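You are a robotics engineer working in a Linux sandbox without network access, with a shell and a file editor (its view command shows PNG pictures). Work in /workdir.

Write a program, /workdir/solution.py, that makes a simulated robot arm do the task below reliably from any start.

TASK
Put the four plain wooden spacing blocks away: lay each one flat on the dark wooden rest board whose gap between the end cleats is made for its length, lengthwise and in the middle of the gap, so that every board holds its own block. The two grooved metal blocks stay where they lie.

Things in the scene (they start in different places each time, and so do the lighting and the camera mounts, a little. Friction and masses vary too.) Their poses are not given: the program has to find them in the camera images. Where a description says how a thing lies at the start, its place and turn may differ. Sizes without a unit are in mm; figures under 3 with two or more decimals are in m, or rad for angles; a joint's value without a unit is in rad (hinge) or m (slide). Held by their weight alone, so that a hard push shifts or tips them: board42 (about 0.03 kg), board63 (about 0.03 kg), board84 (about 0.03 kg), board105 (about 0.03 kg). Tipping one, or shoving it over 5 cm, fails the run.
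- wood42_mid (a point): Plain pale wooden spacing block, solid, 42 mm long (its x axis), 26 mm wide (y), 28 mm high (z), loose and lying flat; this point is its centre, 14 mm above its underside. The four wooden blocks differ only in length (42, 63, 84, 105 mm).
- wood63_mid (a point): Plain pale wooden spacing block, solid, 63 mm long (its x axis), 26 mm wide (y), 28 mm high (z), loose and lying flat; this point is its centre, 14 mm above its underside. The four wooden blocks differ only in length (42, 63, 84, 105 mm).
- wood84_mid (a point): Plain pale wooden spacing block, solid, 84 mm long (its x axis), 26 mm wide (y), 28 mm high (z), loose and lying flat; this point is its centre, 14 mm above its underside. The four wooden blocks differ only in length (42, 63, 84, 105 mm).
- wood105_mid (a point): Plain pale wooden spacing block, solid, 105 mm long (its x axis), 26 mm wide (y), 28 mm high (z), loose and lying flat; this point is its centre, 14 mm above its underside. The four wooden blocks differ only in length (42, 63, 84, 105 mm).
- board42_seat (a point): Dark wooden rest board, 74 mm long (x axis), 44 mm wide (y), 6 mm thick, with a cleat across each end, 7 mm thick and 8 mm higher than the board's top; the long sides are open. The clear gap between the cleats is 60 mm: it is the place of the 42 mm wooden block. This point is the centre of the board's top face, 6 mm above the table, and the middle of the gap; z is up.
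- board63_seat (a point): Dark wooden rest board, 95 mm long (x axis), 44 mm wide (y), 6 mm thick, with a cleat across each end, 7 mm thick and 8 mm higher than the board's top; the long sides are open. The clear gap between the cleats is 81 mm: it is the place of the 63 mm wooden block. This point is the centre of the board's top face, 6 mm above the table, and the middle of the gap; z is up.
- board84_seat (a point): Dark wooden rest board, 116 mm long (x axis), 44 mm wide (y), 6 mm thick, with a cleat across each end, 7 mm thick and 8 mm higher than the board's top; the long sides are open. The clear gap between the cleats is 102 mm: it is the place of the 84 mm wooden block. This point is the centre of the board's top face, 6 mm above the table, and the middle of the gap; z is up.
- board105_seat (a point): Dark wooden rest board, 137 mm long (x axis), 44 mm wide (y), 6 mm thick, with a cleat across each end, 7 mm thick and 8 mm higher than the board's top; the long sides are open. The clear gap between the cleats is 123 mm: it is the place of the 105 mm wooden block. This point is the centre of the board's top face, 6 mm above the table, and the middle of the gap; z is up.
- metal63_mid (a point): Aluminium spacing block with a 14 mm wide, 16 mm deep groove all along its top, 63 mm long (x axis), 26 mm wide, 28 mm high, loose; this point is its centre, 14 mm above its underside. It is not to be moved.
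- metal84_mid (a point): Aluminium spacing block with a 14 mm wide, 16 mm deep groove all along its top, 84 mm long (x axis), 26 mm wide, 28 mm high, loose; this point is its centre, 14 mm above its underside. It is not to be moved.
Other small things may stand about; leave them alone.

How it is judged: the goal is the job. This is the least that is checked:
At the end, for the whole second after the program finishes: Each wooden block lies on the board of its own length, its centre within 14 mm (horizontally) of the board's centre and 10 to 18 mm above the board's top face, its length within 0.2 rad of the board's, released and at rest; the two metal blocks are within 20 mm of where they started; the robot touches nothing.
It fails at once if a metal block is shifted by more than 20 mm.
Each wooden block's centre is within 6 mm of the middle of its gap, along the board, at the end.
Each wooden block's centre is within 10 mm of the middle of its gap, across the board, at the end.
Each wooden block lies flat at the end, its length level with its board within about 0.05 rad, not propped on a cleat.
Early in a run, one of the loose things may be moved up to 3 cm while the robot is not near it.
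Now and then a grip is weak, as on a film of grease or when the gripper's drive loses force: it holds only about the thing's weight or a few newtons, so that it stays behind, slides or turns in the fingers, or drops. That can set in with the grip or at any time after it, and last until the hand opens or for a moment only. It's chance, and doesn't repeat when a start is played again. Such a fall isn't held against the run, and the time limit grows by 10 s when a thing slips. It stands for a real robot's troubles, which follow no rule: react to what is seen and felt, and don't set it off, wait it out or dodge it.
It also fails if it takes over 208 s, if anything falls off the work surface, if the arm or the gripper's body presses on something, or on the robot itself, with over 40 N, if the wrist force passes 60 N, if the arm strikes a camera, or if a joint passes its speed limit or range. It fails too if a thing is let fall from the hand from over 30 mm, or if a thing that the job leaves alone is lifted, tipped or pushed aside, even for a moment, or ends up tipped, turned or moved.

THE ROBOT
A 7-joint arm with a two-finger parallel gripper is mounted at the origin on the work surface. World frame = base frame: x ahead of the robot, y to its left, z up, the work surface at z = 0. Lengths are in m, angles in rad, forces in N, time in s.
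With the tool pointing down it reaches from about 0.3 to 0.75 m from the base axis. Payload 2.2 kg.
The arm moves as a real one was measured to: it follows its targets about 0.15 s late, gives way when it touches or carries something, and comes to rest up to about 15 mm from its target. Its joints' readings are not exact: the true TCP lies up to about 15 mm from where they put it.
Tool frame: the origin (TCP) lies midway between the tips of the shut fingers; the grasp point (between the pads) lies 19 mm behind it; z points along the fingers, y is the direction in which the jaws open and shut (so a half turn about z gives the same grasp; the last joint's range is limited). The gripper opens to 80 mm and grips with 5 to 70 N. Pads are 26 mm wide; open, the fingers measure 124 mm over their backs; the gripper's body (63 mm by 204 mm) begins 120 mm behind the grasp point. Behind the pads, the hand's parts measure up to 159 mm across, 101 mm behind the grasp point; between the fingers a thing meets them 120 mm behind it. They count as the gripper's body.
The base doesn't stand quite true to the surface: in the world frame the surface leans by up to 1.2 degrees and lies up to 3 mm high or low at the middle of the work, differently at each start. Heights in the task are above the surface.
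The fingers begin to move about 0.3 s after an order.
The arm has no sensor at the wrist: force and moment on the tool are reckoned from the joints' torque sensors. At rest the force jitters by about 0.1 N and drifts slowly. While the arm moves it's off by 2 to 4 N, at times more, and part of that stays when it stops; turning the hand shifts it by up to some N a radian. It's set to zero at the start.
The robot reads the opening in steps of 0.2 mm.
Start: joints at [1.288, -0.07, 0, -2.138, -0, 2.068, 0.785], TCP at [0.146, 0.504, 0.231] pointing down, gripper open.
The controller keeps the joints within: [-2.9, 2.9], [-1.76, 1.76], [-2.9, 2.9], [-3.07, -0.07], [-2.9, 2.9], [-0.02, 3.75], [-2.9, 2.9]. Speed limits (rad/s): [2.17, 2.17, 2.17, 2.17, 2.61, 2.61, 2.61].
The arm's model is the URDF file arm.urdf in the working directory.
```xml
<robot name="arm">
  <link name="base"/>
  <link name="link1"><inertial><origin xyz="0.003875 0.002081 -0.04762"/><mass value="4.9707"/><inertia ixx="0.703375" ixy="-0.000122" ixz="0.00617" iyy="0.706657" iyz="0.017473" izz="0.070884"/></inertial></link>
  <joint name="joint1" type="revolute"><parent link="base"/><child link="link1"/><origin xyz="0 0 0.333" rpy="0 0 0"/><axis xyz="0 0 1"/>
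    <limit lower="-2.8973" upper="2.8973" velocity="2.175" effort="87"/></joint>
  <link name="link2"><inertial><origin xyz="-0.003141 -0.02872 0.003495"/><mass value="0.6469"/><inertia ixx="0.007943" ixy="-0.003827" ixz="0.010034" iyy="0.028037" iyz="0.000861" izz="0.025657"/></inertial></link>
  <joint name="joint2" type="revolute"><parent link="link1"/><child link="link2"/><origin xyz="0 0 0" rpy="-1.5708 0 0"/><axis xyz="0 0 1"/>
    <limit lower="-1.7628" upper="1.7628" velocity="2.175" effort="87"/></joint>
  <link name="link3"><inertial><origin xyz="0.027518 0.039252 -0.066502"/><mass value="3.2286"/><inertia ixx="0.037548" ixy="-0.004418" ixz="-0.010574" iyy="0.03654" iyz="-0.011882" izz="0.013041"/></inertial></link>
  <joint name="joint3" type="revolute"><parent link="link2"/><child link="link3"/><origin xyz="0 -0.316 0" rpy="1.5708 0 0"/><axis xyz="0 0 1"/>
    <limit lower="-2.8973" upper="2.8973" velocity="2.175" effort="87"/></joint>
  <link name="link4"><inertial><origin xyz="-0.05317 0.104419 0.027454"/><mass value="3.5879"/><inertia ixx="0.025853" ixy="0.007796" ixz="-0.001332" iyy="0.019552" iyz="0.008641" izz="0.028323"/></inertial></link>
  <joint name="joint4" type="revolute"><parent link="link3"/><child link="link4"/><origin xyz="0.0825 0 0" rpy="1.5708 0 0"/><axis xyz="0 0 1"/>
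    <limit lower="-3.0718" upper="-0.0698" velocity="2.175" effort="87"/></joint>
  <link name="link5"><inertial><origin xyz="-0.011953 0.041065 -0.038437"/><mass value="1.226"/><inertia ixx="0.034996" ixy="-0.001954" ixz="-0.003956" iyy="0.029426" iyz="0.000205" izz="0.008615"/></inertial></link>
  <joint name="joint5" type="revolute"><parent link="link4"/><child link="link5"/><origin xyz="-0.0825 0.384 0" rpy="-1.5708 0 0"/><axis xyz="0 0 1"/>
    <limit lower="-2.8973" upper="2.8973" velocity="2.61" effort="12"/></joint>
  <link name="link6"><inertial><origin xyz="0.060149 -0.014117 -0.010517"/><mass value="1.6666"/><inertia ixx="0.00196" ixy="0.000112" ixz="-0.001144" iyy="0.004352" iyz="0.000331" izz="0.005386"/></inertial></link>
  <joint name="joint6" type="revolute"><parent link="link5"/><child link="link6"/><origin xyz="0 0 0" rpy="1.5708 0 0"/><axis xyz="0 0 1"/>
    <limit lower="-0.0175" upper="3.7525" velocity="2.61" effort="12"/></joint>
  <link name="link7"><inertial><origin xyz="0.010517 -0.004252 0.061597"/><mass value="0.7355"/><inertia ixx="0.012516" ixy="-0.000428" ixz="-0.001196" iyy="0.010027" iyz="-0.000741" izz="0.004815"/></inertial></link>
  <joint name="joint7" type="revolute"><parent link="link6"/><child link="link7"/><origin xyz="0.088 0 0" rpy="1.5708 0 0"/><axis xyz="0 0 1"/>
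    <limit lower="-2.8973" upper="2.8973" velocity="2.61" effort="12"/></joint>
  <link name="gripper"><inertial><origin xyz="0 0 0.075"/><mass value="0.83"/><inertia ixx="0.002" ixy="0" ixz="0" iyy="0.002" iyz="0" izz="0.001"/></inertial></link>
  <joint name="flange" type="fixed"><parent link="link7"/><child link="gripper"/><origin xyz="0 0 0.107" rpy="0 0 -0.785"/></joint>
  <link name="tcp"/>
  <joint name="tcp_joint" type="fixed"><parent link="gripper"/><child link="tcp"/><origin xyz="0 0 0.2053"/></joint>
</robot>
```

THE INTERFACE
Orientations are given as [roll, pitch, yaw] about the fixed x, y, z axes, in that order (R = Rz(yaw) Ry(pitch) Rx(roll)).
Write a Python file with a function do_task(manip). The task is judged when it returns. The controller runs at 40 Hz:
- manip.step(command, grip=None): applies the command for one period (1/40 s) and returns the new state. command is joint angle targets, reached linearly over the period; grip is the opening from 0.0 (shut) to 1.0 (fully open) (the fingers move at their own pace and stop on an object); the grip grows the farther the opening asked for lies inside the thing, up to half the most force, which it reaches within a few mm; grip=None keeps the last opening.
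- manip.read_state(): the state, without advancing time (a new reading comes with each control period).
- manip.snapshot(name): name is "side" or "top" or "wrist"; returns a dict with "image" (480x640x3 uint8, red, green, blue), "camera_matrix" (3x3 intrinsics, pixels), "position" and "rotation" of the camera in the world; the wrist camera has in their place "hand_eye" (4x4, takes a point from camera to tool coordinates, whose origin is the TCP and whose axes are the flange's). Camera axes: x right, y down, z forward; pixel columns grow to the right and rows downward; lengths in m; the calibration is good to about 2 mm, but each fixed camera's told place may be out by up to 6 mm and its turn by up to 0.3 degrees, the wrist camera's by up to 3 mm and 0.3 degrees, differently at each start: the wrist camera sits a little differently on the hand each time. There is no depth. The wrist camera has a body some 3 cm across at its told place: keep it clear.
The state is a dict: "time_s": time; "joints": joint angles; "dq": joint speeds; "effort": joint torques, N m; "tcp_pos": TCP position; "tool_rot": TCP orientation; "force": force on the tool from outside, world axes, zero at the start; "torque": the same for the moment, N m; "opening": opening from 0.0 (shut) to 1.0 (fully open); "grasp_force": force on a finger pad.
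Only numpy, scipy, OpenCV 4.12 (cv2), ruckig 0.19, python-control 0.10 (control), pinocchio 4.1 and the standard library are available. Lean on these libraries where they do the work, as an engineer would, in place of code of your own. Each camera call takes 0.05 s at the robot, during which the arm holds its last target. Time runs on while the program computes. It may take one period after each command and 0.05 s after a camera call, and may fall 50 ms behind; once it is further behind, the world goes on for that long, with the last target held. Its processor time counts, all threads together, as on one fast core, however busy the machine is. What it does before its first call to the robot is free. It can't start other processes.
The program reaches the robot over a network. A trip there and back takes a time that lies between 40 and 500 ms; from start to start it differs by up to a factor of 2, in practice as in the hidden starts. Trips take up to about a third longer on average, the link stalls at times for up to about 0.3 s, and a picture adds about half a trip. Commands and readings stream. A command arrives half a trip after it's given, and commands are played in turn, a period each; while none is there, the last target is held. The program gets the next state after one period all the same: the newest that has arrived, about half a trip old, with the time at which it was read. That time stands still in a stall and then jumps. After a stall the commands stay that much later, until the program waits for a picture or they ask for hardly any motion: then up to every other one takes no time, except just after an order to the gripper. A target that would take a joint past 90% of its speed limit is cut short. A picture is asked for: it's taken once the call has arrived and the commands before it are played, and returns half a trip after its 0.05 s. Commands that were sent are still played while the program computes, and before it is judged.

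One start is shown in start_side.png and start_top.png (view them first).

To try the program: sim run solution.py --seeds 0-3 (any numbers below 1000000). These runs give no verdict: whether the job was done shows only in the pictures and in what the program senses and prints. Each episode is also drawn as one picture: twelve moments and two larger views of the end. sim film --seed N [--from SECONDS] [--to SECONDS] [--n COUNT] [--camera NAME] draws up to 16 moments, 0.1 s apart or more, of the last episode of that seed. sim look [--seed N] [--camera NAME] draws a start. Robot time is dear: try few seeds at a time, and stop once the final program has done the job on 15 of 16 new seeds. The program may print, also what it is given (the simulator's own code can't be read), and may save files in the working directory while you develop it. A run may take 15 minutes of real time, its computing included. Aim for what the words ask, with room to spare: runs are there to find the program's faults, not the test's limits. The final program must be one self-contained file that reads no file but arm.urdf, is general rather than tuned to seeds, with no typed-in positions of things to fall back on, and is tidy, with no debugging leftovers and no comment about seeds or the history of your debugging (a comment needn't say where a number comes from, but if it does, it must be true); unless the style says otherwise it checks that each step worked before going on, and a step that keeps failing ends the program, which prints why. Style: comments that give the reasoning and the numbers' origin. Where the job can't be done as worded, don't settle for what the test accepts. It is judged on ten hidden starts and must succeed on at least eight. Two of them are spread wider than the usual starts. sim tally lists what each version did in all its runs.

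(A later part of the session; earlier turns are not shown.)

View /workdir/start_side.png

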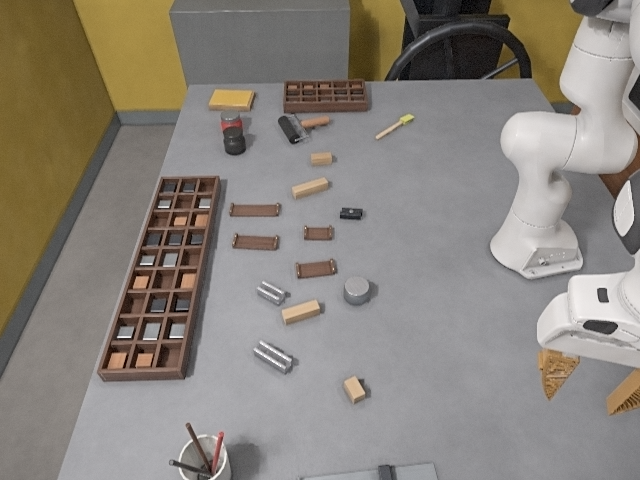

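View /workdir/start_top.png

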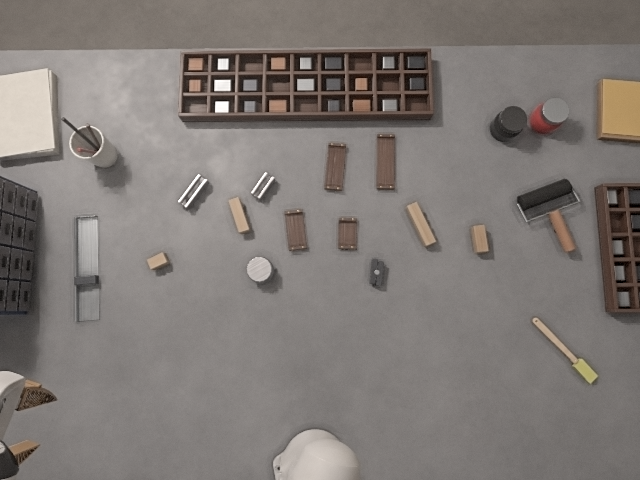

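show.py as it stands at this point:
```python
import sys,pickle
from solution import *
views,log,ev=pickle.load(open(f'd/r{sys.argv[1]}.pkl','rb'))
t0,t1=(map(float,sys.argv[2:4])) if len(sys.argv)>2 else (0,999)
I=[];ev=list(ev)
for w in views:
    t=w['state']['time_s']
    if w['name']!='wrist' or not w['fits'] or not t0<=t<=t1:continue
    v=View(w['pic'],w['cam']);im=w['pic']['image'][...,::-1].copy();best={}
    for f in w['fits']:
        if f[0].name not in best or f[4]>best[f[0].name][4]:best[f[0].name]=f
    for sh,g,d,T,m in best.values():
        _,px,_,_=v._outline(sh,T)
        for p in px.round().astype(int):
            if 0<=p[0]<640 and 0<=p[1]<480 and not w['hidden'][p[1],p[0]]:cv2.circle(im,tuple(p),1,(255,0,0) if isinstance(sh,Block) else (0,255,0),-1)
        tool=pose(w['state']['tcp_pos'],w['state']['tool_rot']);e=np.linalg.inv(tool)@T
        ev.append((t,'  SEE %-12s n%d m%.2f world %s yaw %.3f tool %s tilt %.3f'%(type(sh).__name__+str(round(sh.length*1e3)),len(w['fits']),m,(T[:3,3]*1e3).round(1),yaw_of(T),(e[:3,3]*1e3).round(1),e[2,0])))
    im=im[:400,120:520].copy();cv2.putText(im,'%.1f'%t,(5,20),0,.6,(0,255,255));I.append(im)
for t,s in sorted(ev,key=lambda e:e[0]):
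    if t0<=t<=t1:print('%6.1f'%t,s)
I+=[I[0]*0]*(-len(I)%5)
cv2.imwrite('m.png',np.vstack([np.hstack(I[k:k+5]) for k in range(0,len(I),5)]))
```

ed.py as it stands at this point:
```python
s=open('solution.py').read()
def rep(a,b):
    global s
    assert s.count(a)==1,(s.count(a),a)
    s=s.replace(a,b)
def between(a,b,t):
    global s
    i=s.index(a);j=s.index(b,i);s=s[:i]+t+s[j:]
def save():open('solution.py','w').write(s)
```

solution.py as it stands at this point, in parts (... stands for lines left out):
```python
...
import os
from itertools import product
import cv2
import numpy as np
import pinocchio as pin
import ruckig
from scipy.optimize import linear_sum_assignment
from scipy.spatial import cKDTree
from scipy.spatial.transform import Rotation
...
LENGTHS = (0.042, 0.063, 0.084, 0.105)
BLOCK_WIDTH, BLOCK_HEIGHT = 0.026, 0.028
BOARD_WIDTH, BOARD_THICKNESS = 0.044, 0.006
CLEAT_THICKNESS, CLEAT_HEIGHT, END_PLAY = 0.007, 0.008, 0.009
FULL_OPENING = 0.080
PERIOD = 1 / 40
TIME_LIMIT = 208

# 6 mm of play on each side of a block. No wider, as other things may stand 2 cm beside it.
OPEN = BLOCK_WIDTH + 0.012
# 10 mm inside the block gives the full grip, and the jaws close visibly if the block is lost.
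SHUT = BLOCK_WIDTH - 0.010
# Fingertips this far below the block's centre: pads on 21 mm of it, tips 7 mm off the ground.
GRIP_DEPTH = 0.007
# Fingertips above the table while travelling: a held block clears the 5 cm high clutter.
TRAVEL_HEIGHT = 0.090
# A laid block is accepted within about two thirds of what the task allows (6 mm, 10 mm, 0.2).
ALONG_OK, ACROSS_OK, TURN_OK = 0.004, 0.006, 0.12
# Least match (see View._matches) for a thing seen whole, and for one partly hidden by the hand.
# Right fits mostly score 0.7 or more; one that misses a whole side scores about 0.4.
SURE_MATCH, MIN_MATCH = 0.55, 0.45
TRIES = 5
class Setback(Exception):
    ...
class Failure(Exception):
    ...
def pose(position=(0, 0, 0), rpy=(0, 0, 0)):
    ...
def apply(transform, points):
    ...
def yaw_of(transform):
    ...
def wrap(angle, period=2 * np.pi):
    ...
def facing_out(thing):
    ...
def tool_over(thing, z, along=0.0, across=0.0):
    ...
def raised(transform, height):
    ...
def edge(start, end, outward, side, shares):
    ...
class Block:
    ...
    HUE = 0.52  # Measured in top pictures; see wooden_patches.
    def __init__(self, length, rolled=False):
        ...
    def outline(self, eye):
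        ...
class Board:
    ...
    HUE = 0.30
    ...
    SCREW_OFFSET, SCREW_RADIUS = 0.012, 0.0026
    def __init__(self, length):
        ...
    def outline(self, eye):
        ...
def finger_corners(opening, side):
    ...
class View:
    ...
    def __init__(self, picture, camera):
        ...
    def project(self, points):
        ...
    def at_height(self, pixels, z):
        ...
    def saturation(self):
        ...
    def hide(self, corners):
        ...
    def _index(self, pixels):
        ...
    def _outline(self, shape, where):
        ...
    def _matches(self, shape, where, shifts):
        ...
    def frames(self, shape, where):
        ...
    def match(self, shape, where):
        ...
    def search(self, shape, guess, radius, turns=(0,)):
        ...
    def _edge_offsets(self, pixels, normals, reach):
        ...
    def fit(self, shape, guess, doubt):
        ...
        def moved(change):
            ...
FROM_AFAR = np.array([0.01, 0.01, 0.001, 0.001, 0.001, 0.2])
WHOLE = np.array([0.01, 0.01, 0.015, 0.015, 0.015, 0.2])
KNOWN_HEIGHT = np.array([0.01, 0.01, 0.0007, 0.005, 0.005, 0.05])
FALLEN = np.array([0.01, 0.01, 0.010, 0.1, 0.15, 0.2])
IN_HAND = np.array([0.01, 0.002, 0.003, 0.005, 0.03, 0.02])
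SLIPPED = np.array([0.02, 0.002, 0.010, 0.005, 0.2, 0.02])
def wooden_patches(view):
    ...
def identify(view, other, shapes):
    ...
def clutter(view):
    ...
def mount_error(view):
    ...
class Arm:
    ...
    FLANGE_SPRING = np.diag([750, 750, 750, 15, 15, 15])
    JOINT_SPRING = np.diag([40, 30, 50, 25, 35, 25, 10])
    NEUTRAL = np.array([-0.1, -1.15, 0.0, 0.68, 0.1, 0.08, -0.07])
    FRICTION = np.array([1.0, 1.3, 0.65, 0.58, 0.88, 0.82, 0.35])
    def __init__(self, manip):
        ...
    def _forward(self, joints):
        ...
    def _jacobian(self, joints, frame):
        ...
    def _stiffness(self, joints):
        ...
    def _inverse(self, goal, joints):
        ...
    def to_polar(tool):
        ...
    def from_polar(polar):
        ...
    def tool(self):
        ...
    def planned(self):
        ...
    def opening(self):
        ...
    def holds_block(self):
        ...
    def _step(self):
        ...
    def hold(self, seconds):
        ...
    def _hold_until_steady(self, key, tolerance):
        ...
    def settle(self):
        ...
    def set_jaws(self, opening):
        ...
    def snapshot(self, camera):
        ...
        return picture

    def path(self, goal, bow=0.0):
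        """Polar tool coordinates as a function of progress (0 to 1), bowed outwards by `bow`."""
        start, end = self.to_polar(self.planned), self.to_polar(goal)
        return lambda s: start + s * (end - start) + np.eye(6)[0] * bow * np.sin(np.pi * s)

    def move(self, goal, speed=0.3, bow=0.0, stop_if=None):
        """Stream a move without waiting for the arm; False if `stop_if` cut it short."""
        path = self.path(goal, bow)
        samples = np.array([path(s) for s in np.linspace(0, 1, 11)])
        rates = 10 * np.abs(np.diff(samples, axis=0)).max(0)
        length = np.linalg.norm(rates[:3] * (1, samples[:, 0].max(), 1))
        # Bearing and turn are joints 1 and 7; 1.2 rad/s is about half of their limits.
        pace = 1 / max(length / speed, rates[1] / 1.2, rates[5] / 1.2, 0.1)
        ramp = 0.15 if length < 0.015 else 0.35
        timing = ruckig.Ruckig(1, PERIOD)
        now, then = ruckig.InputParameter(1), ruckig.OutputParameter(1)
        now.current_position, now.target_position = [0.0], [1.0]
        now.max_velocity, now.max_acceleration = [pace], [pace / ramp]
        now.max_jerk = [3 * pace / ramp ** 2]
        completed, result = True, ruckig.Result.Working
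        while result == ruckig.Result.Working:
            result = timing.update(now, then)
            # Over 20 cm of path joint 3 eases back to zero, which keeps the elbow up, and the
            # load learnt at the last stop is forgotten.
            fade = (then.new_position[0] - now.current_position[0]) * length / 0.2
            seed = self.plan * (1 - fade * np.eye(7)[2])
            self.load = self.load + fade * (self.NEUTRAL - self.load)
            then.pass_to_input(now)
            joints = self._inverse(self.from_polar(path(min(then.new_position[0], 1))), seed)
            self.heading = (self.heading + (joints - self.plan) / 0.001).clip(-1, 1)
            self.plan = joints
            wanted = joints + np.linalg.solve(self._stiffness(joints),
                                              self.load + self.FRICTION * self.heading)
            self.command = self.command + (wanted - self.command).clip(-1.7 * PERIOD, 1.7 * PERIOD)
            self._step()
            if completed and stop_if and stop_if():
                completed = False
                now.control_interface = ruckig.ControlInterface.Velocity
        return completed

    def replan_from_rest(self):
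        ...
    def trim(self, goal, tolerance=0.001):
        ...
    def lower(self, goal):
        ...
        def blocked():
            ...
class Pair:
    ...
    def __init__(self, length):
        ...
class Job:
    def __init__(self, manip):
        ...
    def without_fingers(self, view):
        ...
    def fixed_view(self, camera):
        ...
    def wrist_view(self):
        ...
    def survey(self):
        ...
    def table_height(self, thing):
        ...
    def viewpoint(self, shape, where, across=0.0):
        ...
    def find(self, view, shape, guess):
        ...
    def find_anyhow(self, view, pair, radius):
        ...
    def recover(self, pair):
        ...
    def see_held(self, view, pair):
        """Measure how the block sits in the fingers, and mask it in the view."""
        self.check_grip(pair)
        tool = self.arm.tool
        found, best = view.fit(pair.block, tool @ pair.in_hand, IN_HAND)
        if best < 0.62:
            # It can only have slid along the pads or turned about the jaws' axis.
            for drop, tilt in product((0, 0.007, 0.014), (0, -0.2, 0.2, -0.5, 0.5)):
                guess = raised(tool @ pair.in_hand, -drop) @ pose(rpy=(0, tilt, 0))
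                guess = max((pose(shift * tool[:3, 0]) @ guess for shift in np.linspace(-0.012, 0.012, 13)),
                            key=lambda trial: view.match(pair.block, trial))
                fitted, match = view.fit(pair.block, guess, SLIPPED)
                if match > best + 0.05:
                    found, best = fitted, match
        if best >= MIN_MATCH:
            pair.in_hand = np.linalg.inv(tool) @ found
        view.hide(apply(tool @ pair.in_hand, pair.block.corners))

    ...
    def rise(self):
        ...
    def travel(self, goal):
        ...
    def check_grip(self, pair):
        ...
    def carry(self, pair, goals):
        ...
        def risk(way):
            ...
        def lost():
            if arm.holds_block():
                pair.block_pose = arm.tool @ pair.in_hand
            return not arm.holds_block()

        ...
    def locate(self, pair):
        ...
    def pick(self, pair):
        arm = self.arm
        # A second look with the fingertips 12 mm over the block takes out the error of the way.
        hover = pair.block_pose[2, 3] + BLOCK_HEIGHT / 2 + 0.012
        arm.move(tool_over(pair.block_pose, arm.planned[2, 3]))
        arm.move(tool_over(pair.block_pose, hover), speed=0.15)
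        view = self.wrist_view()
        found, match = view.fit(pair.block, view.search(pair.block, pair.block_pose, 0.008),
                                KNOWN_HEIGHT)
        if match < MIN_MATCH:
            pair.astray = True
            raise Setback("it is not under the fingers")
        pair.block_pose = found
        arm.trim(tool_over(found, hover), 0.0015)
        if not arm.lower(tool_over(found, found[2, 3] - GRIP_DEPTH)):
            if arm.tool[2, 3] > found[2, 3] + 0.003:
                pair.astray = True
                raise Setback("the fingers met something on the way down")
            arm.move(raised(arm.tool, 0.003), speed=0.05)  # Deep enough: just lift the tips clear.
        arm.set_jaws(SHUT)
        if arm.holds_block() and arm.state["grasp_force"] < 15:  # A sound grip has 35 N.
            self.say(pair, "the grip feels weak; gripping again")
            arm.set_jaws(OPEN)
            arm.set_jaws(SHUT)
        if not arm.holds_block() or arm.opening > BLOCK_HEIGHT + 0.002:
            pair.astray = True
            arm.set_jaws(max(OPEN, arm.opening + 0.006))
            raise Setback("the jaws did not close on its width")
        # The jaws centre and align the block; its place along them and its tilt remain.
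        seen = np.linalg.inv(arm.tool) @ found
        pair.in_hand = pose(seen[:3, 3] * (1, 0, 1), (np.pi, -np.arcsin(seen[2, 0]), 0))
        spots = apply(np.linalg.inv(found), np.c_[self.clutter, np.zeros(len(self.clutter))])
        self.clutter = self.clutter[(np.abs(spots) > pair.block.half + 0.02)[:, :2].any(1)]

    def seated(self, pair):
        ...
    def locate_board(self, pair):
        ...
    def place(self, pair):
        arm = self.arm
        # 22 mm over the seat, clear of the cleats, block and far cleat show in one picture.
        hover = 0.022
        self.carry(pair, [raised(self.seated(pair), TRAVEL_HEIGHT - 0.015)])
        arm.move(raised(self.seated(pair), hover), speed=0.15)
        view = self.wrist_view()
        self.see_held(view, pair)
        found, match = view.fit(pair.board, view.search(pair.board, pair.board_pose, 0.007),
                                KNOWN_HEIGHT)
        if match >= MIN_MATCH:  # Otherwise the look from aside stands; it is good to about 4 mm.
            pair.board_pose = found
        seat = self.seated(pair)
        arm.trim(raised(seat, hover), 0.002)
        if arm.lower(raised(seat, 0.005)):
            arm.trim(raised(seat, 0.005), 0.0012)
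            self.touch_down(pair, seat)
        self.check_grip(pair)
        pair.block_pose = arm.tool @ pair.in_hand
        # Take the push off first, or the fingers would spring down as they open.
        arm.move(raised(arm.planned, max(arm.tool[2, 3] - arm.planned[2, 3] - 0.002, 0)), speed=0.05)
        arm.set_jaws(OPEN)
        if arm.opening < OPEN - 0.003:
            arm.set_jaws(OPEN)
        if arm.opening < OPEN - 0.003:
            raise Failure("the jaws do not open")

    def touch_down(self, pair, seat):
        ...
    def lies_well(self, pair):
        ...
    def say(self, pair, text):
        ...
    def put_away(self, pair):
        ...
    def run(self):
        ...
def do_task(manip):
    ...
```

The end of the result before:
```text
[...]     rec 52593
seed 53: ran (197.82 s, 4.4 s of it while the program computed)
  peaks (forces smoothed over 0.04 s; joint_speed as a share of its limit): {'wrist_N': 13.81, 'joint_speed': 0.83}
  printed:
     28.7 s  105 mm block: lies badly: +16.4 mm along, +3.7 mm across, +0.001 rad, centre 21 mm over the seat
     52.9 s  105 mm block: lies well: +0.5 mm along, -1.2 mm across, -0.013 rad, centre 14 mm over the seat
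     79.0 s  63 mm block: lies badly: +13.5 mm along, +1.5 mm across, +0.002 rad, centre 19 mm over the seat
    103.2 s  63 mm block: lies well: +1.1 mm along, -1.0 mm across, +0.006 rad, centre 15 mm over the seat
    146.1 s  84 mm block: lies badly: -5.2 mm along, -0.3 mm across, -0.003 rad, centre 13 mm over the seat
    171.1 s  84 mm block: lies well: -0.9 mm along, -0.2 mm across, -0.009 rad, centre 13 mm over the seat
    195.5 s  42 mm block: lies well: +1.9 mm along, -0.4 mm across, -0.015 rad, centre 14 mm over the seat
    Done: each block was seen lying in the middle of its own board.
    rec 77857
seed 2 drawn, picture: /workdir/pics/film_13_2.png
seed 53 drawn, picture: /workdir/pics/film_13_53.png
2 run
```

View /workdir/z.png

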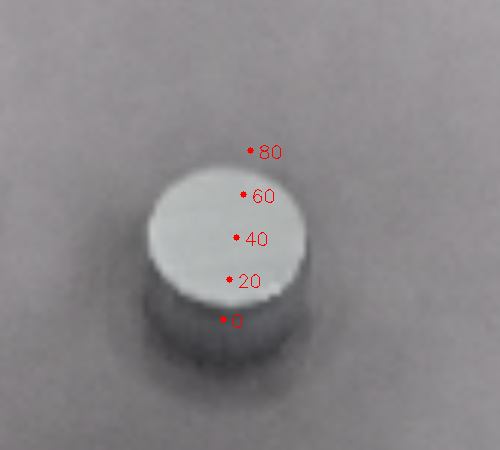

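```bash
cd /workdir; python3 show.py 52593 20 145 | grep -E "SEE Block|lower" | cut -c1-120; cp m.png m0.png; python3 show.py 77857 103 172; python3 - <<'E'
import pickle
from solution import *
np.set_printoptions(precision=2,suppress=True,linewidth=170)
views,log,ev=pickle.load(open('d/r77857.pkl','rb'))
dq=np.array([l[2]['dq'] for l in log]);i=np.abs(dq).max(1).argmax()
for k in range(i-30,i+6,2):print(log[k][2]['time_s'],dq[k],(log[k][0]-log[k-1][0])*40,log[k][2]['tcp_pos'])
E
```

View /workdir/m.png

```text
  20.5 lower    1.6s err [0.1 0.1 0. ] rot [ 0. -0. -1.] Fz -1.7 open 23.8 gf 35 True
  25.7   SEE Block84      n2 m0.92 world [ 725.7 -112.2   24.5] yaw 0.010 tool [83.3 -0.9 67.3] tilt 0.001
  27.5   SEE Block84      n12 m0.91 world [ 726.3 -116.1   25.5] yaw -3.140 tool [ 87.6   4.1 179. ] tilt -0.017
  29.8   SEE Block84      n12 m0.91 world [ 725.8 -112.8   24.7] yaw -3.134 tool [59.8 -5.2 64.5] tilt 0.039
  32.2   SEE Block84      n1 m0.78 world [ 724.8 -114.1   23.7] yaw 0.011 tool [-0.5  1.1 24.6] tilt -0.047
  35.2 lower    2.0s err [-1.6 -0.2  1.2] rot [-0. -2.  0.] Fz 0.1 open 38.0 gf 0 True
  38.9   SEE Block84      n2 m0.93 world [ 651.4 -172.1   93.9] yaw 0.032 tool [ 0.3 -0.5 -4. ] tilt -0.078
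  41.5   SEE Block84      n2 m0.73 world [ 702.6 -111.4   38.2] yaw 0.035 tool [ 0.6 -0.8 -4.8] tilt -0.095
  44.1 lower    1.5s err [0.1 0.1 0.2] rot [ 0. -0.  0.] Fz -0.0 open 23.8 gf 35 True
  49.2   SEE Block84      n2 m0.93 world [ 706.5 -113.5   21.1] yaw 0.026 tool [68.2 -0.3 67.1] tilt 0.008
  51.3   SEE Block42      n1 m0.97 world [ 559.6 -200.4   12.4] yaw 0.182 tool [72.1  5.8 79.9] tilt 0.001
  53.8   SEE Block42      n1 m0.89 world [ 559.2 -201.2   11.6] yaw 0.182 tool [-1.5  3.2 24.4] tilt 0.003
  56.6 lower    2.0s err [-0.4 -0.2  0.5] rot [ 1. -1. -0.] Fz -0.9 open 38.0 gf 0 True
  60.1   SEE Block42      n2 m0.71 world [ 604.4 -169.4   94.8] yaw -0.030 tool [-0.4 -0.  -5. ] tilt 0.004
  62.7   SEE Block42      n2 m0.70 world [ 652.9 -240.3   39.2] yaw -0.012 tool [ 0.  -0.  -5.6] tilt 0.003
  65.2 lower    1.5s err [-1.2 -0.6  1.6] rot [-1.  1. -0.] Fz 1.7 open 23.8 gf 35 True
  71.3   SEE Block42      n2 m0.84 world [ 656.6 -237.6   23.5] yaw -0.007 tool [69.   0.  65.5] tilt 0.006
  73.1   SEE Block42      n24 m0.84 world [ 654.9 -241.    26.6] yaw -0.002 tool [ 81.5   5.5 177.4] tilt 0.250
  76.1   SEE Block42      n12 m0.93 world [ 654.9 -236.7   16.7] yaw -0.002 tool [76.1 -5.1 66.8] tilt 0.174
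  78.7   SEE Block42      n1 m0.59 world [ 650.7 -238.1   16.4] yaw -0.003 tool [-4.7  4.2 23.6] tilt 0.176
  81.7 lower    2.0s err [-1.3 -0.7  1. ] rot [-1. -0. -1.] Fz -1.1 open 38.0 gf 0 True
  85.2   SEE Block42      n2 m0.72 world [ 598.6 -296.6   95.7] yaw -0.001 tool [ 1.3 -0.  -8. ] tilt 0.163
  87.9   SEE Block42      n2 m0.69 world [ 657.5 -233.6   35.4] yaw 0.074 tool [ 1.6 -0.  -8.6] tilt 0.159
  90.5 lower    1.5s err [ 0.2 -0.5 -0.1] rot [ 0. -1. -0.] Fz 0.2 open 24.0 gf 35 True
  95.7   SEE Block42      n2 m0.94 world [ 663.  -233.6   18.8] yaw 0.094 tool [78.9  1.5 68.9] tilt 0.005
  98.1   SEE Block63      n1 m0.96 world [ 409.2 -396.9   11.7] yaw -0.402 tool [69.4  9.9 76.5] tilt -0.001
 100.6   SEE Block63      n1 m0.92 world [ 408.7 -397.6   10.8] yaw -0.401 tool [-0.1  2.9 24.5] tilt 0.000
 103.5 lower    2.0s err [-0.2 -0.5  0.6] rot [ 0. -1. -1.] Fz -0.7 open 38.0 gf 0 True
 107.2   SEE Block63      n2 m0.95 world [ 518.8 -337.1   91.7] yaw -0.027 tool [-1.3 -0.5 -3.4] tilt -0.007
 109.9   SEE Block63      n2 m0.87 world [ 574.  -420.7   36.9] yaw -0.502 tool [-1.2 -0.7 -3.7] tilt -0.010
 112.3 lower    1.5s err [-1.7 -0.4  0.8] rot [-1. -1. -2.] Fz -1.0 open 23.6 gf 35 True
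 119.5   SEE Block63      n1 m0.27 world [ 574.6 -402.7   12.4] yaw 0.004 tool [74.4 -6.9 75.1] tilt 0.004
 121.5   SEE Block63      n12 m0.93 world [ 572.8 -425.8   22. ] yaw 2.693 tool [ 84.7   4.8 180.5] tilt 0.019
 123.7   SEE Block63      n12 m0.93 world [ 573.6 -421.9   20.1] yaw 2.698 tool [68.8 -4.3 64.3] tilt 0.030
 126.2   SEE Block63      n1 m0.82 world [ 572.9 -422.7   19. ] yaw -0.451 tool [ 0.1  3.3 24.6] tilt -0.032
 129.1 lower    2.1s err [-1.2 -0.4  0.2] rot [ 0. -1.  0.] Fz 0.2 open 38.0 gf 0 True
 132.8   SEE Block63      n2 m0.95 world [ 505.8 -353.    91.2] yaw 0.043 tool [-0.7 -0.6 -3.1] tilt -0.041
 135.4   SEE Block63      n2 m0.92 world [ 574.1 -408.2   37.5] yaw -0.000 tool [-0.7 -0.8 -3.1] tilt -0.044
 137.8 lower    1.5s err [-1.2 -1.   0.5] rot [ 0. -1. -0.] Fz 0.2 open 23.6 gf 35 True
 144.8   SEE Block63      n2 m0.95 world [ 573.  -410.1   18.3] yaw 0.023 tool [73.  -1.1 69.5] tilt 0.000
 103.2   SEE Block63      n2 m0.95 world [430.6 219.2  23.9] yaw 0.107 tool [76.  -2.5 71. ] tilt 0.007
 103.2   SEE Board95      n2 m0.82 world [429.4 220.    8.9] yaw 0.101 tool [74.8 -3.5 85.9] tilt 0.002
 106.7   SEE Block84      n1 m0.97 world [ 568.8 -276.1   16.3] yaw 0.025 tool [68.5  0.1 75. ] tilt -0.001
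 109.1   SEE Block84      n1 m0.92 world [ 568.  -277.    15.7] yaw 0.027 tool [-0.5  1.3 24.2] tilt -0.003
 109.9 settle   0.5s err [ 0.4  0.5 -0.1] rot [-2.  1.  1.] Fz 1.6 open 38.0 gf 0 None
 109.9 trim     0.9s err [ 0.4  0.5 -0.1] rot [-2.  1.  1.] Fz 1.6 open 38.0 gf 0 None
 111.9 settle   0.5s err [-0.9 -0.4  0.6] rot [-0. -1.  0.] Fz 0.6 open 38.0 gf 0 None
 111.9 lower    2.0s err [-0.9 -0.4  0.6] rot [-0. -1.  0.] Fz 0.6 open 38.0 gf 0 True
 112.7 set_jaws 0.8s err [-0.8 -0.3  0.6] rot [-0. -1.  0.] Fz 2.4 open 23.6 gf 35 None
 115.9   SEE Block84      n2 m0.92 world [ 482.1 -395.5   98.2] yaw -0.132 tool [ 0.8 -0.4 -6.2] tilt 0.003
 115.9   SEE Board116     n2 m0.81 world [ 528.6 -466.9   12.3] yaw -0.138 tool [56.6 64.1 79.6] tilt 0.001
 118.4   SEE Block84      n2 m0.88 world [ 532.5 -438.3   46. ] yaw -0.132 tool [ 1.1 -0.4 -6.6] tilt 0.001
 118.4   SEE Board116     n2 m0.73 world [ 526.4 -466.6   12.3] yaw -0.135 tool [-1.2 28.5 27.1] tilt 0.004
 119.2 settle   0.5s err [ 1.   0.8 -0.7] rot [-1.  1. -0.] Fz 0.6 open 23.6 gf 35 None
 119.2 trim     0.8s err [ 1.   0.8 -0.7] rot [-1.  1. -0.] Fz 0.6 open 23.6 gf 35 None
 120.7 settle   0.5s err [-1.5 -0.7  0.6] rot [ 0. -1. -0.] Fz 0.8 open 23.6 gf 35 None
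 120.7 lower    1.5s err [-1.5 -0.7  0.6] rot [ 0. -1. -0.] Fz 0.8 open 23.6 gf 35 True
 121.6 settle   0.5s err [-1.3 -0.7  0.7] rot [ 0. -1. -1.] Fz 1.5 open 23.6 gf 35 None
 122.4 settle   0.5s err [ 0.1 -0.1 -0.2] rot [-0.  0. -1.] Fz 0.7 open 23.6 gf 35 None
 122.4 trim     1.7s err [ 0.1 -0.1 -0.2] rot [-0.  0. -1.] Fz 0.7 open 23.6 gf 35 None
 123.6 settle   0.5s err [ 0.2 -0.1  2.4] rot [ 0. -0.  0.] Fz 3.9 open 23.6 gf 35 None
 124.6 settle   0.5s err [ 0.1 -0.1  6.2] rot [ 0. -0.  0.] Fz 7.4 open 23.6 gf 35 None
 125.8 set_jaws 0.9s err [ 0.2 -0.2  2.1] rot [ 1. -0.  0.] Fz 1.5 open 38.0 gf 0 None
 128.4   SEE Block84      n1 m0.83 world [ 532.5 -429.6   20.2] yaw -0.139 tool [65.2 -9.1 74.8] tilt 0.001
 130.8   SEE Block84      n1 m0.50 world [ 532.1 -430.    20.2] yaw -0.136 tool [-1.7  3.  23.7] tilt 0.002
 131.7 settle   0.6s err [ 0.4  0.5 -0.2] rot [-2.  1.  1.] Fz 0.9 open 38.0 gf 0 None
 131.7 trim     1.0s err [ 0.4  0.5 -0.2] rot [-2.  1.  1.] Fz 0.9 open 38.0 gf 0 None
 133.6 settle   0.5s err [-1.1 -0.6  1.7] rot [-0. -1. -0.] Fz 5.9 open 38.0 gf 1 None
 133.6 lower    1.9s err [-1.1 -0.6  1.7] rot [-0. -1. -0.] Fz 5.9 open 38.0 gf 1 True
 134.5 set_jaws 0.8s err [-0.4  0.2  2.1] rot [-2.  1.  0.] Fz 8.0 open 25.6 gf 35 None
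 137.1   SEE Block84      n17 m0.69 world [ 482.3 -401.4  111.9] yaw -0.163 tool [  3.5  -0.7 -16.1] tilt -0.247
 137.1   SEE Board116     n17 m0.80 world [ 529.5 -465.    12.4] yaw -0.146 tool [59.  56.  83.3] tilt -0.000
 139.7   SEE Block84      n2 m0.74 world [ 528.1 -464.    45.6] yaw -0.151 tool [  2.1  -0.7 -15.2] tilt -0.263
 139.7   SEE Board116     n2 m0.63 world [ 525.4 -465.9   12.2] yaw -0.146 tool [ 7.9  1.5 17.8] tilt -0.244
 140.8 settle   0.7s err [-0.  -0.4  0.2] rot [-1.  4.  2.] Fz -0.0 open 25.6 gf 35 None
 140.8 trim     1.1s err [-0.  -0.4  0.2] rot [-1.  4.  2.] Fz -0.0 open 25.6 gf 35 None
 142.3 settle   0.5s err [-4.1 -0.6  9.5] rot [ 0. -3.  0.] Fz 10.4 open 25.6 gf 35 None
 142.3 lower    1.5s err [-4.1 -0.6  9.5] rot [ 0. -3.  0.] Fz 10.4 open 25.6 gf 35 False
 143.6 set_jaws 0.9s err [-1.5  0.3  4.3] rot [-1. -1. -2.] Fz 1.1 open 38.0 gf 0 None
 146.1   SEE Block84      n2 m0.80 world [ 522.2 -464.3   26. ] yaw -0.160 tool [58.9 -2.2 72.1] tilt 0.011
 146.1   SEE Board116     n2 m0.85 world [ 527.4 -464.8   12.8] yaw -0.157 tool [64.1 -2.5 85.4] tilt 0.008
 148.0   SEE Block84      n12 m0.89 world [ 524.6 -467.6   24.7] yaw 2.973 tool [ 85.7   3.9 177.3] tilt 0.063
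 150.4   SEE Block84      n12 m0.83 world [ 522.7 -464.5   24.9] yaw 2.979 tool [60.  -4.1 70.5] tilt 0.026
 152.8   SEE Block84      n1 m0.62 world [ 522.3 -465.    24.7] yaw -0.163 tool [-1.3  2.6 23.6] tilt -0.030
 153.7 settle   0.5s err [ 0.7 -0.  -0.2] rot [-1.  2.  1.] Fz 0.2 open 38.0 gf 0 None
 153.7 trim     0.9s err [ 0.7 -0.  -0.2] rot [-1.  2.  1.] Fz 0.2 open 38.0 gf 0 None
 155.6 settle   0.5s err [-0.9 -1.   0.7] rot [ 1. -1.  0.] Fz 4.5 open 38.0 gf 0 None
 155.6 lower    2.0s err [-0.9 -1.   0.7] rot [ 1. -1.  0.] Fz 4.5 open 38.0 gf 0 True
 156.4 set_jaws 0.8s err [-0.8 -0.9  0.7] rot [ 0. -0.  0.] Fz 6.8 open 23.6 gf 35 None
 159.1   SEE Block84      n2 m0.93 world [ 483.  -396.6  101.8] yaw -0.153 tool [ 0.6 -0.4 -5.8] tilt -0.021
 159.1   SEE Board116     n2 m0.80 world [ 530.6 -465.6   12.6] yaw -0.159 tool [58.4 60.4 83.4] tilt -0.000
 161.7   SEE Block84      n2 m0.90 world [ 530.2 -465.4   47.6] yaw -0.157 tool [ 1.1 -0.5 -6.7] tilt -0.026
 161.7   SEE Board116     n2 m0.69 world [ 527.2 -465.4   12.5] yaw -0.159 tool [-1.9 -0.1 28.4] tilt 0.002
 162.6 settle   0.6s err [ 1.1  0.5 -1. ] rot [-1. -0.  0.] Fz 1.6 open 23.6 gf 35 None
 162.6 trim     1.0s err [ 1.1  0.5 -1. ] rot [-1. -0.  0.] Fz 1.6 open 23.6 gf 35 None
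 164.1 settle   0.5s err [-1.2 -1.1  0.8] rot [-0. -0. -0.] Fz 1.5 open 23.6 gf 35 None
 164.1 lower    1.5s err [-1.2 -1.1  0.8] rot [-0. -0. -0.] Fz 1.5 open 23.6 gf 35 True
 165.0 settle   0.5s err [-0.9 -1.   0.7] rot [-0.  0. -0.] Fz 1.9 open 23.6 gf 35 None
 165.0 trim     0.9s err [-0.9 -1.   0.7] rot [-0.  0. -0.] Fz 1.9 open 23.6 gf 35 None
 166.2 settle   0.5s err [-0.1 -0.   2.5] rot [-0.  1.  0.] Fz 3.2 open 23.6 gf 35 None
 167.3 settle   0.6s err [-0.1 -0.   6.3] rot [-0.  0.  0.] Fz 6.5 open 23.6 gf 35 None
 168.5 set_jaws 0.9s err [-0.1 -0.1  2.1] rot [-0.  0.  0.] Fz 1.2 open 38.0 gf 0 None
 171.1   SEE Block84      n2 m0.92 world [ 527.4 -465.6   24.6] yaw -0.168 tool [64.1  1.2 71.5] tilt 0.004
 171.1   SEE Board116     n2 m0.79 world [ 528.3 -465.6   11.3] yaw -0.158 tool [64.9  1.  84.8] tilt 0.003
144.725 [ 0.01 -0.07  0.    0.02 -0.   -0.1  -0.01] [-0.17 -0.84  0.02 -1.45  0.16  0.98 -0.07] [ 0.52 -0.47  0.1 ]
144.7667 [ 0.01 -0.03  0.    0.01 -0.   -0.06 -0.01] [-0.25 -1.11  0.02 -1.7   0.25  1.34 -0.14] [ 0.52 -0.47  0.1 ]
144.825 [ 0.    0.    0.   -0.   -0.   -0.02 -0.  ] [-0.32 -1.24  0.02 -1.7   0.34  1.56 -0.24] [ 0.52 -0.47  0.1 ]
144.875 [-0.   -0.    0.   -0.    0.   -0.01 -0.  ] [-0.35 -1.22  0.02 -1.7   0.4   1.59 -0.33] [ 0.52 -0.47  0.1 ]
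144.925 [ 0.    0.    0.   -0.01  0.    0.01  0.  ] [-0.34 -1.09  0.02 -1.7   0.44  1.48 -0.39] [ 0.52 -0.47  0.1 ]
144.975 [-0.01 -0.01 -0.   -0.08  0.01  0.11 -0.  ] [-0.3  -0.88  0.02 -1.7   0.43  1.24 -0.4 ] [ 0.52 -0.47  0.1 ]
145.025 [-0.05 -0.1  -0.   -0.27  0.04  0.31 -0.02] [-0.22 -0.62  0.01 -1.7   0.35  0.9  -0.34] [ 0.52 -0.47  0.1 ]
145.075 [-0.1  -0.26 -0.01 -0.56  0.09  0.58 -0.05] [-0.14 -0.38  0.01 -1.15  0.24  0.56 -0.24] [ 0.52 -0.47  0.09]
145.125 [-0.16 -0.46 -0.03 -0.81  0.15  0.9  -0.11] [-0.06 -0.17  0.   -0.29  0.11  0.24 -0.11] [ 0.52 -0.47  0.09]
145.1667 [-0.23 -0.65 -0.04 -0.98  0.22  1.11 -0.18] [-0.01 -0.04  0.   -0.06  0.03  0.05 -0.02] [ 0.52 -0.48  0.09]
145.225 [-0.32 -0.89 -0.04 -1.07  0.31  1.32 -0.28] [-0. -0.  0. -0.  0.  0. -0.] [ 0.52 -0.49  0.1 ]
145.275 [-0.37 -1.06 -0.02 -1.08  0.39  1.31 -0.37] [0. 0. 0. 0. 0. 0. 0.] [ 0.52 -0.5   0.12]
145.325 [-0.38 -1.16 -0.   -1.15  0.45  1.11 -0.42] [0. 0. 0. 0. 0. 0. 0.] [ 0.53 -0.51  0.14]
145.375 [-0.33 -1.13 -0.   -1.32  0.44  0.81 -0.4 ] [0. 0. 0. 0. 0. 0. 0.] [ 0.52 -0.52  0.15]
145.4083 [-0.27 -1.04 -0.   -1.48  0.41  0.61 -0.36] [0. 0. 0. 0. 0. 0. 0.] [ 0.51 -0.52  0.16]
145.475 [-0.12 -0.68 -0.   -1.81  0.26  0.34 -0.2 ] [0. 0. 0. 0. 0. 0. 0.] [ 0.49 -0.5   0.15]
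145.5167 [-0.02 -0.37  0.   -1.66  0.13  0.54 -0.09] [0. 0. 0. 0. 0. 0. 0.] [ 0.48 -0.49  0.13]
145.5583 [ 0.   -0.12  0.06 -1.28  0.03  0.69  0.  ] [0. 0. 0. 0. 0. 0. 0.] [ 0.47 -0.47  0.12]
```

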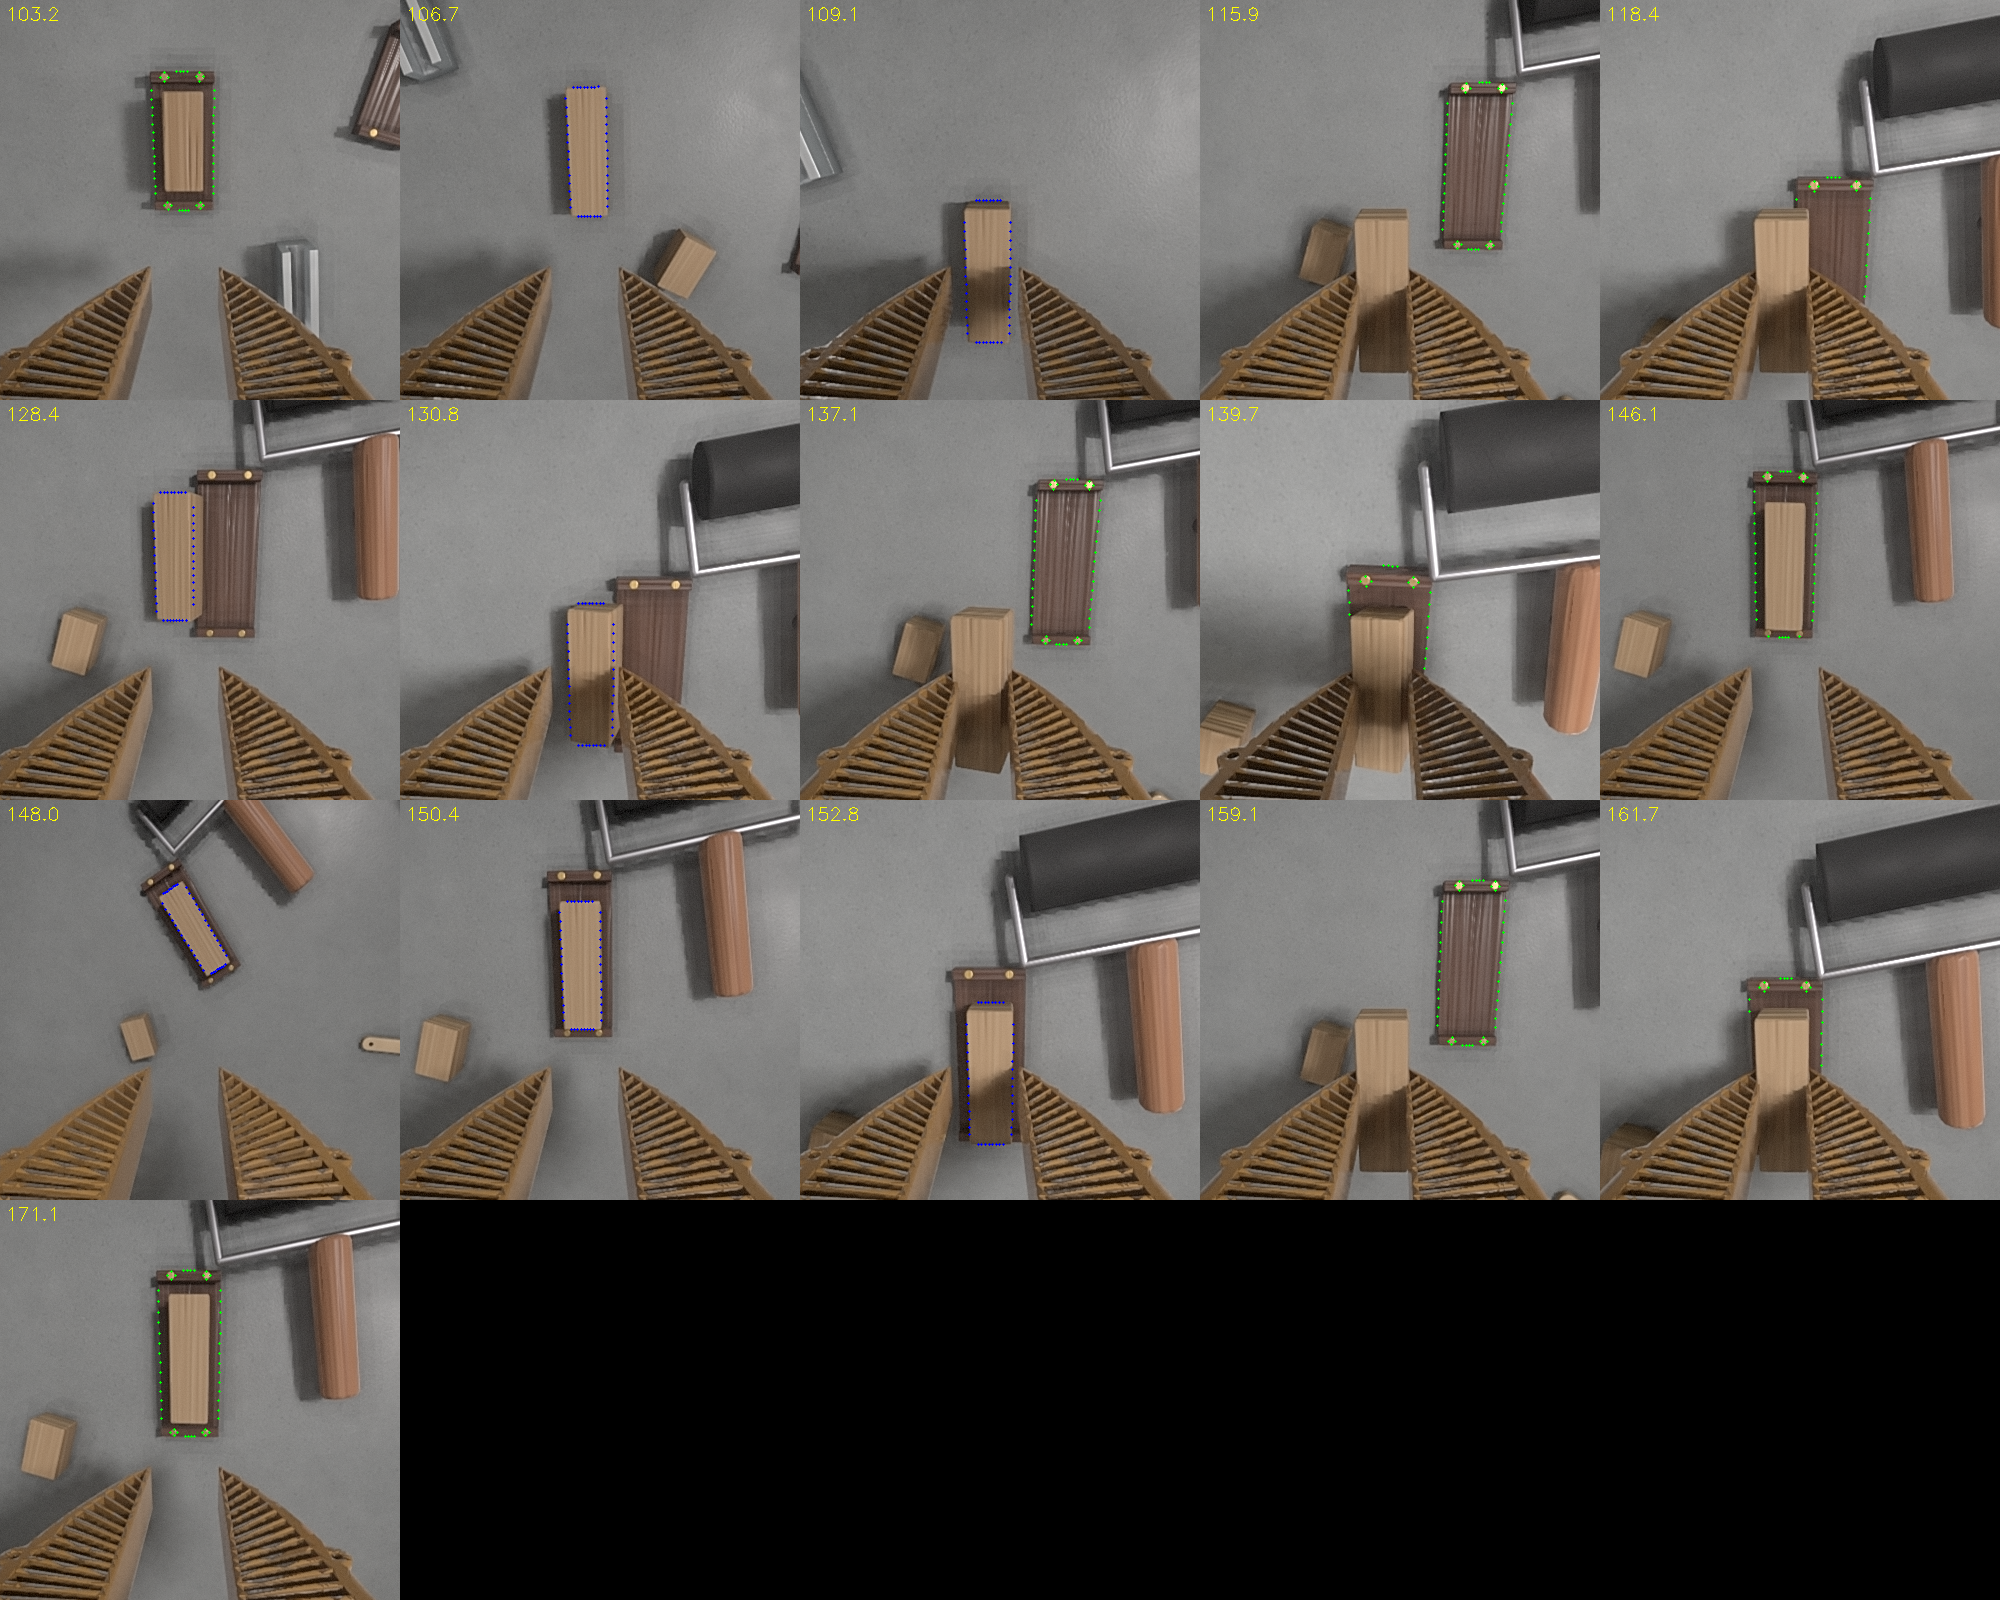

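```bash
cd /workdir; python3 - <<'E'
from ed import *
between("        samples = np.array([path(s)","        timing = ruckig",'''        length, pace = self._extent(path, speed)
        ramp = 0.15 if pace > 5 else 0.35  # Seconds to get up to speed; brisker for mere nudges.
''')
rep('''    def move(self, goal,''','''    def _extent(self, path, speed):
        """A path's length, and the progress per second that keeps tool and joints slow enough."""
        tools = np.array([self.from_polar(path(s)) for s in np.linspace(0, 1, 11)])
        joints = [self.plan]
        for tool in tools[1:]:
            joints.append(self._inverse(tool, joints[-1]))
        stretches = np.linalg.norm(np.diff(tools[:, :3, 3], axis=0), axis=1)
        # 1.1 rad/s is half the joints' limit: after a stall, commands may play twice as fast.
        slowest = max(stretches.max() / speed, np.abs(np.diff(joints, axis=0)).max() / 1.1, 0.01)
        return stretches.sum(), 1 / (len(stretches) * slowest)

    def move(self, goal,''')
rep('''            # It can only have slid along the pads or turned about the jaws' axis.
''','''            # It can only have slid along or down the pads, or turned about the jaws' axis.
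            highest = (tool @ pair.in_hand)[2, 3] + 0.005
''')
rep('''                guess = max((pose(shift * tool[:3, 0]) @ guess for shift in np.linspace(-0.012, 0.012, 13)),
                            key=lambda trial: view.match(pair.block, trial))
''','''                trials = [pose(shift * tool[:3, 0]) @ guess for shift in 0.002 * np.arange(-6, 7)]
                guess = max(trials, key=lambda trial: view.match(pair.block, trial))
''')
rep("if match > best + 0.05:","if match > best + 0.05 and fitted[2, 3] < highest:")
rep("        if best < 0.62:\n","        if best < 0.62:  # The short block, its sides hidden by the fingers, scores about 0.7.\n")
rep("a held block clears the 5 cm high clutter.","the clutter among the blocks is up to 4 cm high,\n# and the table's height is at first known only to about 2.5 cm.")
rep('''            self.command = self.command + (wanted - self.command).clip(-1.7 * PERIOD, 1.7 * PERIOD)''','''            # The friction term jumps when a joint turns back; keep even that under the limits.
            self.command = self.command + (wanted - self.command).clip(-1.5 * PERIOD, 1.5 * PERIOD)''')
rep('''        pair.block_pose = arm.tool @ pair.in_hand
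        # Take the push off''','''        pair.block_pose = arm.tool @ pair.in_hand
        # Something now bears the block. If it is a cleat, the look that follows will show it.
        # Take the push off''')
rep('''        spots = apply(np.linalg.inv(found), np.c_''','''        # Where the block lay, the table is about to be bare.
        spots = apply(np.linalg.inv(found), np.c_''')
save()
E
awk 'length>101{print FNR": "$0}' solution.py; sim run solution.py --seeds 1000-1003
```

```text
358:         start = view.search(shape, raised(place, shape.rest_height), 0.025, (-0.2, 0, 0.2, np.pi / 2))
565:         self.load = (pull - self.FRICTION * self.heading).clip(self.NEUTRAL - 1.5, self.NEUTRAL + 1.5)
683:             start = view.search(shape, raised(guess, rise), 0.06, 0.07 * np.arange(-turns, turns + 1))
915:         block, match = view.fit(pair.block, view.search(pair.block, guess, 0.035, (-0.1, 0, 0.1)), WHOLE)
seed 1000: ran (114.87 s, 1.16 s of it while the program computed)
  peaks (forces smoothed over 0.04 s; joint_speed as a share of its limit): {'wrist_N': 6.84, 'joint_speed': 0.42}
  printed:
     29.7 s  42 mm block: lies well: +0.4 mm along, -0.5 mm across, +0.003 rad, centre 17 mm over the seat
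     54.2 s  105 mm block: lies well: +0.3 mm along, -0.5 mm across, -0.002 rad, centre 16 mm over the seat
     78.7 s  84 mm block: lies well: +0.7 mm along, -0.9 mm across, -0.014 rad, centre 15 mm over the seat
    102.4 s  63 mm block: lies well: +0.0 mm along, -1.3 mm across, +0.011 rad, centre 17 mm over the seat
    105.1 s  84 mm block: lies well: +0.7 mm along, -0.9 mm across, -0.016 rad, centre 15 mm over the seat
    108.2 s  105 mm block: lies well: +0.4 mm along, -0.5 mm across, -0.008 rad, centre 16 mm over the seat
    112.6 s  42 mm block: lies well: +0.0 mm along, -0.2 mm across, +0.007 rad, centre 13 mm over the seat
    Done: each block was seen lying in the middle of its own board.
seed 1001: ran (106.46 s, 1.23 s of it while the program computed)
  peaks (forces smoothed over 0.04 s; joint_speed as a share of its limit): {'wrist_N': 5.39, 'joint_speed': 0.44}
  printed:
     24.0 s  84 mm block: lies well: -0.6 mm along, -0.6 mm across, -0.013 rad, centre 14 mm over the seat
     48.1 s  63 mm block: lies well: +0.5 mm along, -0.0 mm across, -0.009 rad, centre 15 mm over the seat
     72.8 s  42 mm block: lies well: +0.1 mm along, -0.4 mm across, +0.003 rad, centre 14 mm over the seat
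     95.7 s  105 mm block: lies well: +1.6 mm along, -0.8 mm across, +0.003 rad, centre 15 mm over the seat
     98.1 s  42 mm block: lies well: +0.2 mm along, -0.3 mm across, +0.002 rad, centre 14 mm over the seat
    101.6 s  63 mm block: lies well: +0.5 mm along, +0.1 mm across, -0.007 rad, centre 15 mm over the seat
    104.4 s  84 mm block: lies well: -0.5 mm along, -0.6 mm across, -0.012 rad, centre 14 mm over the seat
    Done: each block was seen lying in the middle of its own board.
seed 1002: ran (109.52 s, 1.2 s of it while the program computed)
  peaks (forces smoothed over 0.04 s; joint_speed as a share of its limit): {'wrist_N': 7.1, 'joint_speed': 0.42}
  printed:
     27.6 s  42 mm block: lies well: +0.2 mm along, -0.2 mm across, -0.009 rad, centre 17 mm over the seat
     49.6 s  63 mm block: lies well: +0.2 mm along, -0.7 mm across, +0.010 rad, centre 17 mm over the seat
     74.1 s  84 mm block: lies well: +0.7 mm along, -0.8 mm across, -0.002 rad, centre 16 mm over the seat
     98.9 s  105 mm block: lies well: +0.1 mm along, -0.2 mm across, -0.013 rad, centre 16 mm over the seat
    101.2 s  84 mm block: lies well: +0.8 mm along, -0.8 mm across, -0.001 rad, centre 16 mm over the seat
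    104.1 s  63 mm block: lies well: +0.3 mm along, -0.5 mm across, +0.007 rad, centre 17 mm over the seat
    107.4 s  42 mm block: lies well: +0.4 mm along, -0.1 mm across, -0.005 rad, centre 15 mm over the seat
    Done: each block was seen lying in the middle of its own board.
seed 1003: ran (110.89 s, 1.3 s of it while the program computed)
  peaks (forces smoothed over 0.04 s; joint_speed as a share of its limit): {'wrist_N': 6.62, 'joint_speed': 0.42}
  printed:
     26.6 s  42 mm block: lies well: -0.1 mm along, -1.0 mm across, -0.032 rad, centre 15 mm over the seat
     51.3 s  63 mm block: lies well: -0.1 mm along, -1.9 mm across, +0.001 rad, centre 16 mm over the seat
     76.3 s  84 mm block: lies well: +1.2 mm along, -1.2 mm across, -0.030 rad, centre 15 mm over the seat
    100.1 s  105 mm block: lies well: +0.4 mm along, -0.8 mm across, +0.001 rad, centre 13 mm over the seat
    103.4 s  84 mm block: lies well: +1.5 mm along, -0.3 mm across, +0.002 rad, centre 17 mm over the seat
    106.6 s  63 mm block: lies well: -0.1 mm along, -1.7 mm across, +0.028 rad, centre 16 mm over the seat
    108.7 s  42 mm block: lies well: +0.1 mm along, -0.6 mm across, -0.041 rad, centre 16 mm over the seat
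    Done: each block was seen lying in the middle of its own board.
seed 1000 drawn, picture: /workdir/pics/film_17_1000.png
seed 1001 drawn, picture: /workdir/pics/film_17_1001.png
seed 1002 drawn, picture: /workdir/pics/film_17_1002.png
seed 1003 drawn, picture: /workdir/pics/film_17_1003.png
4 run
```

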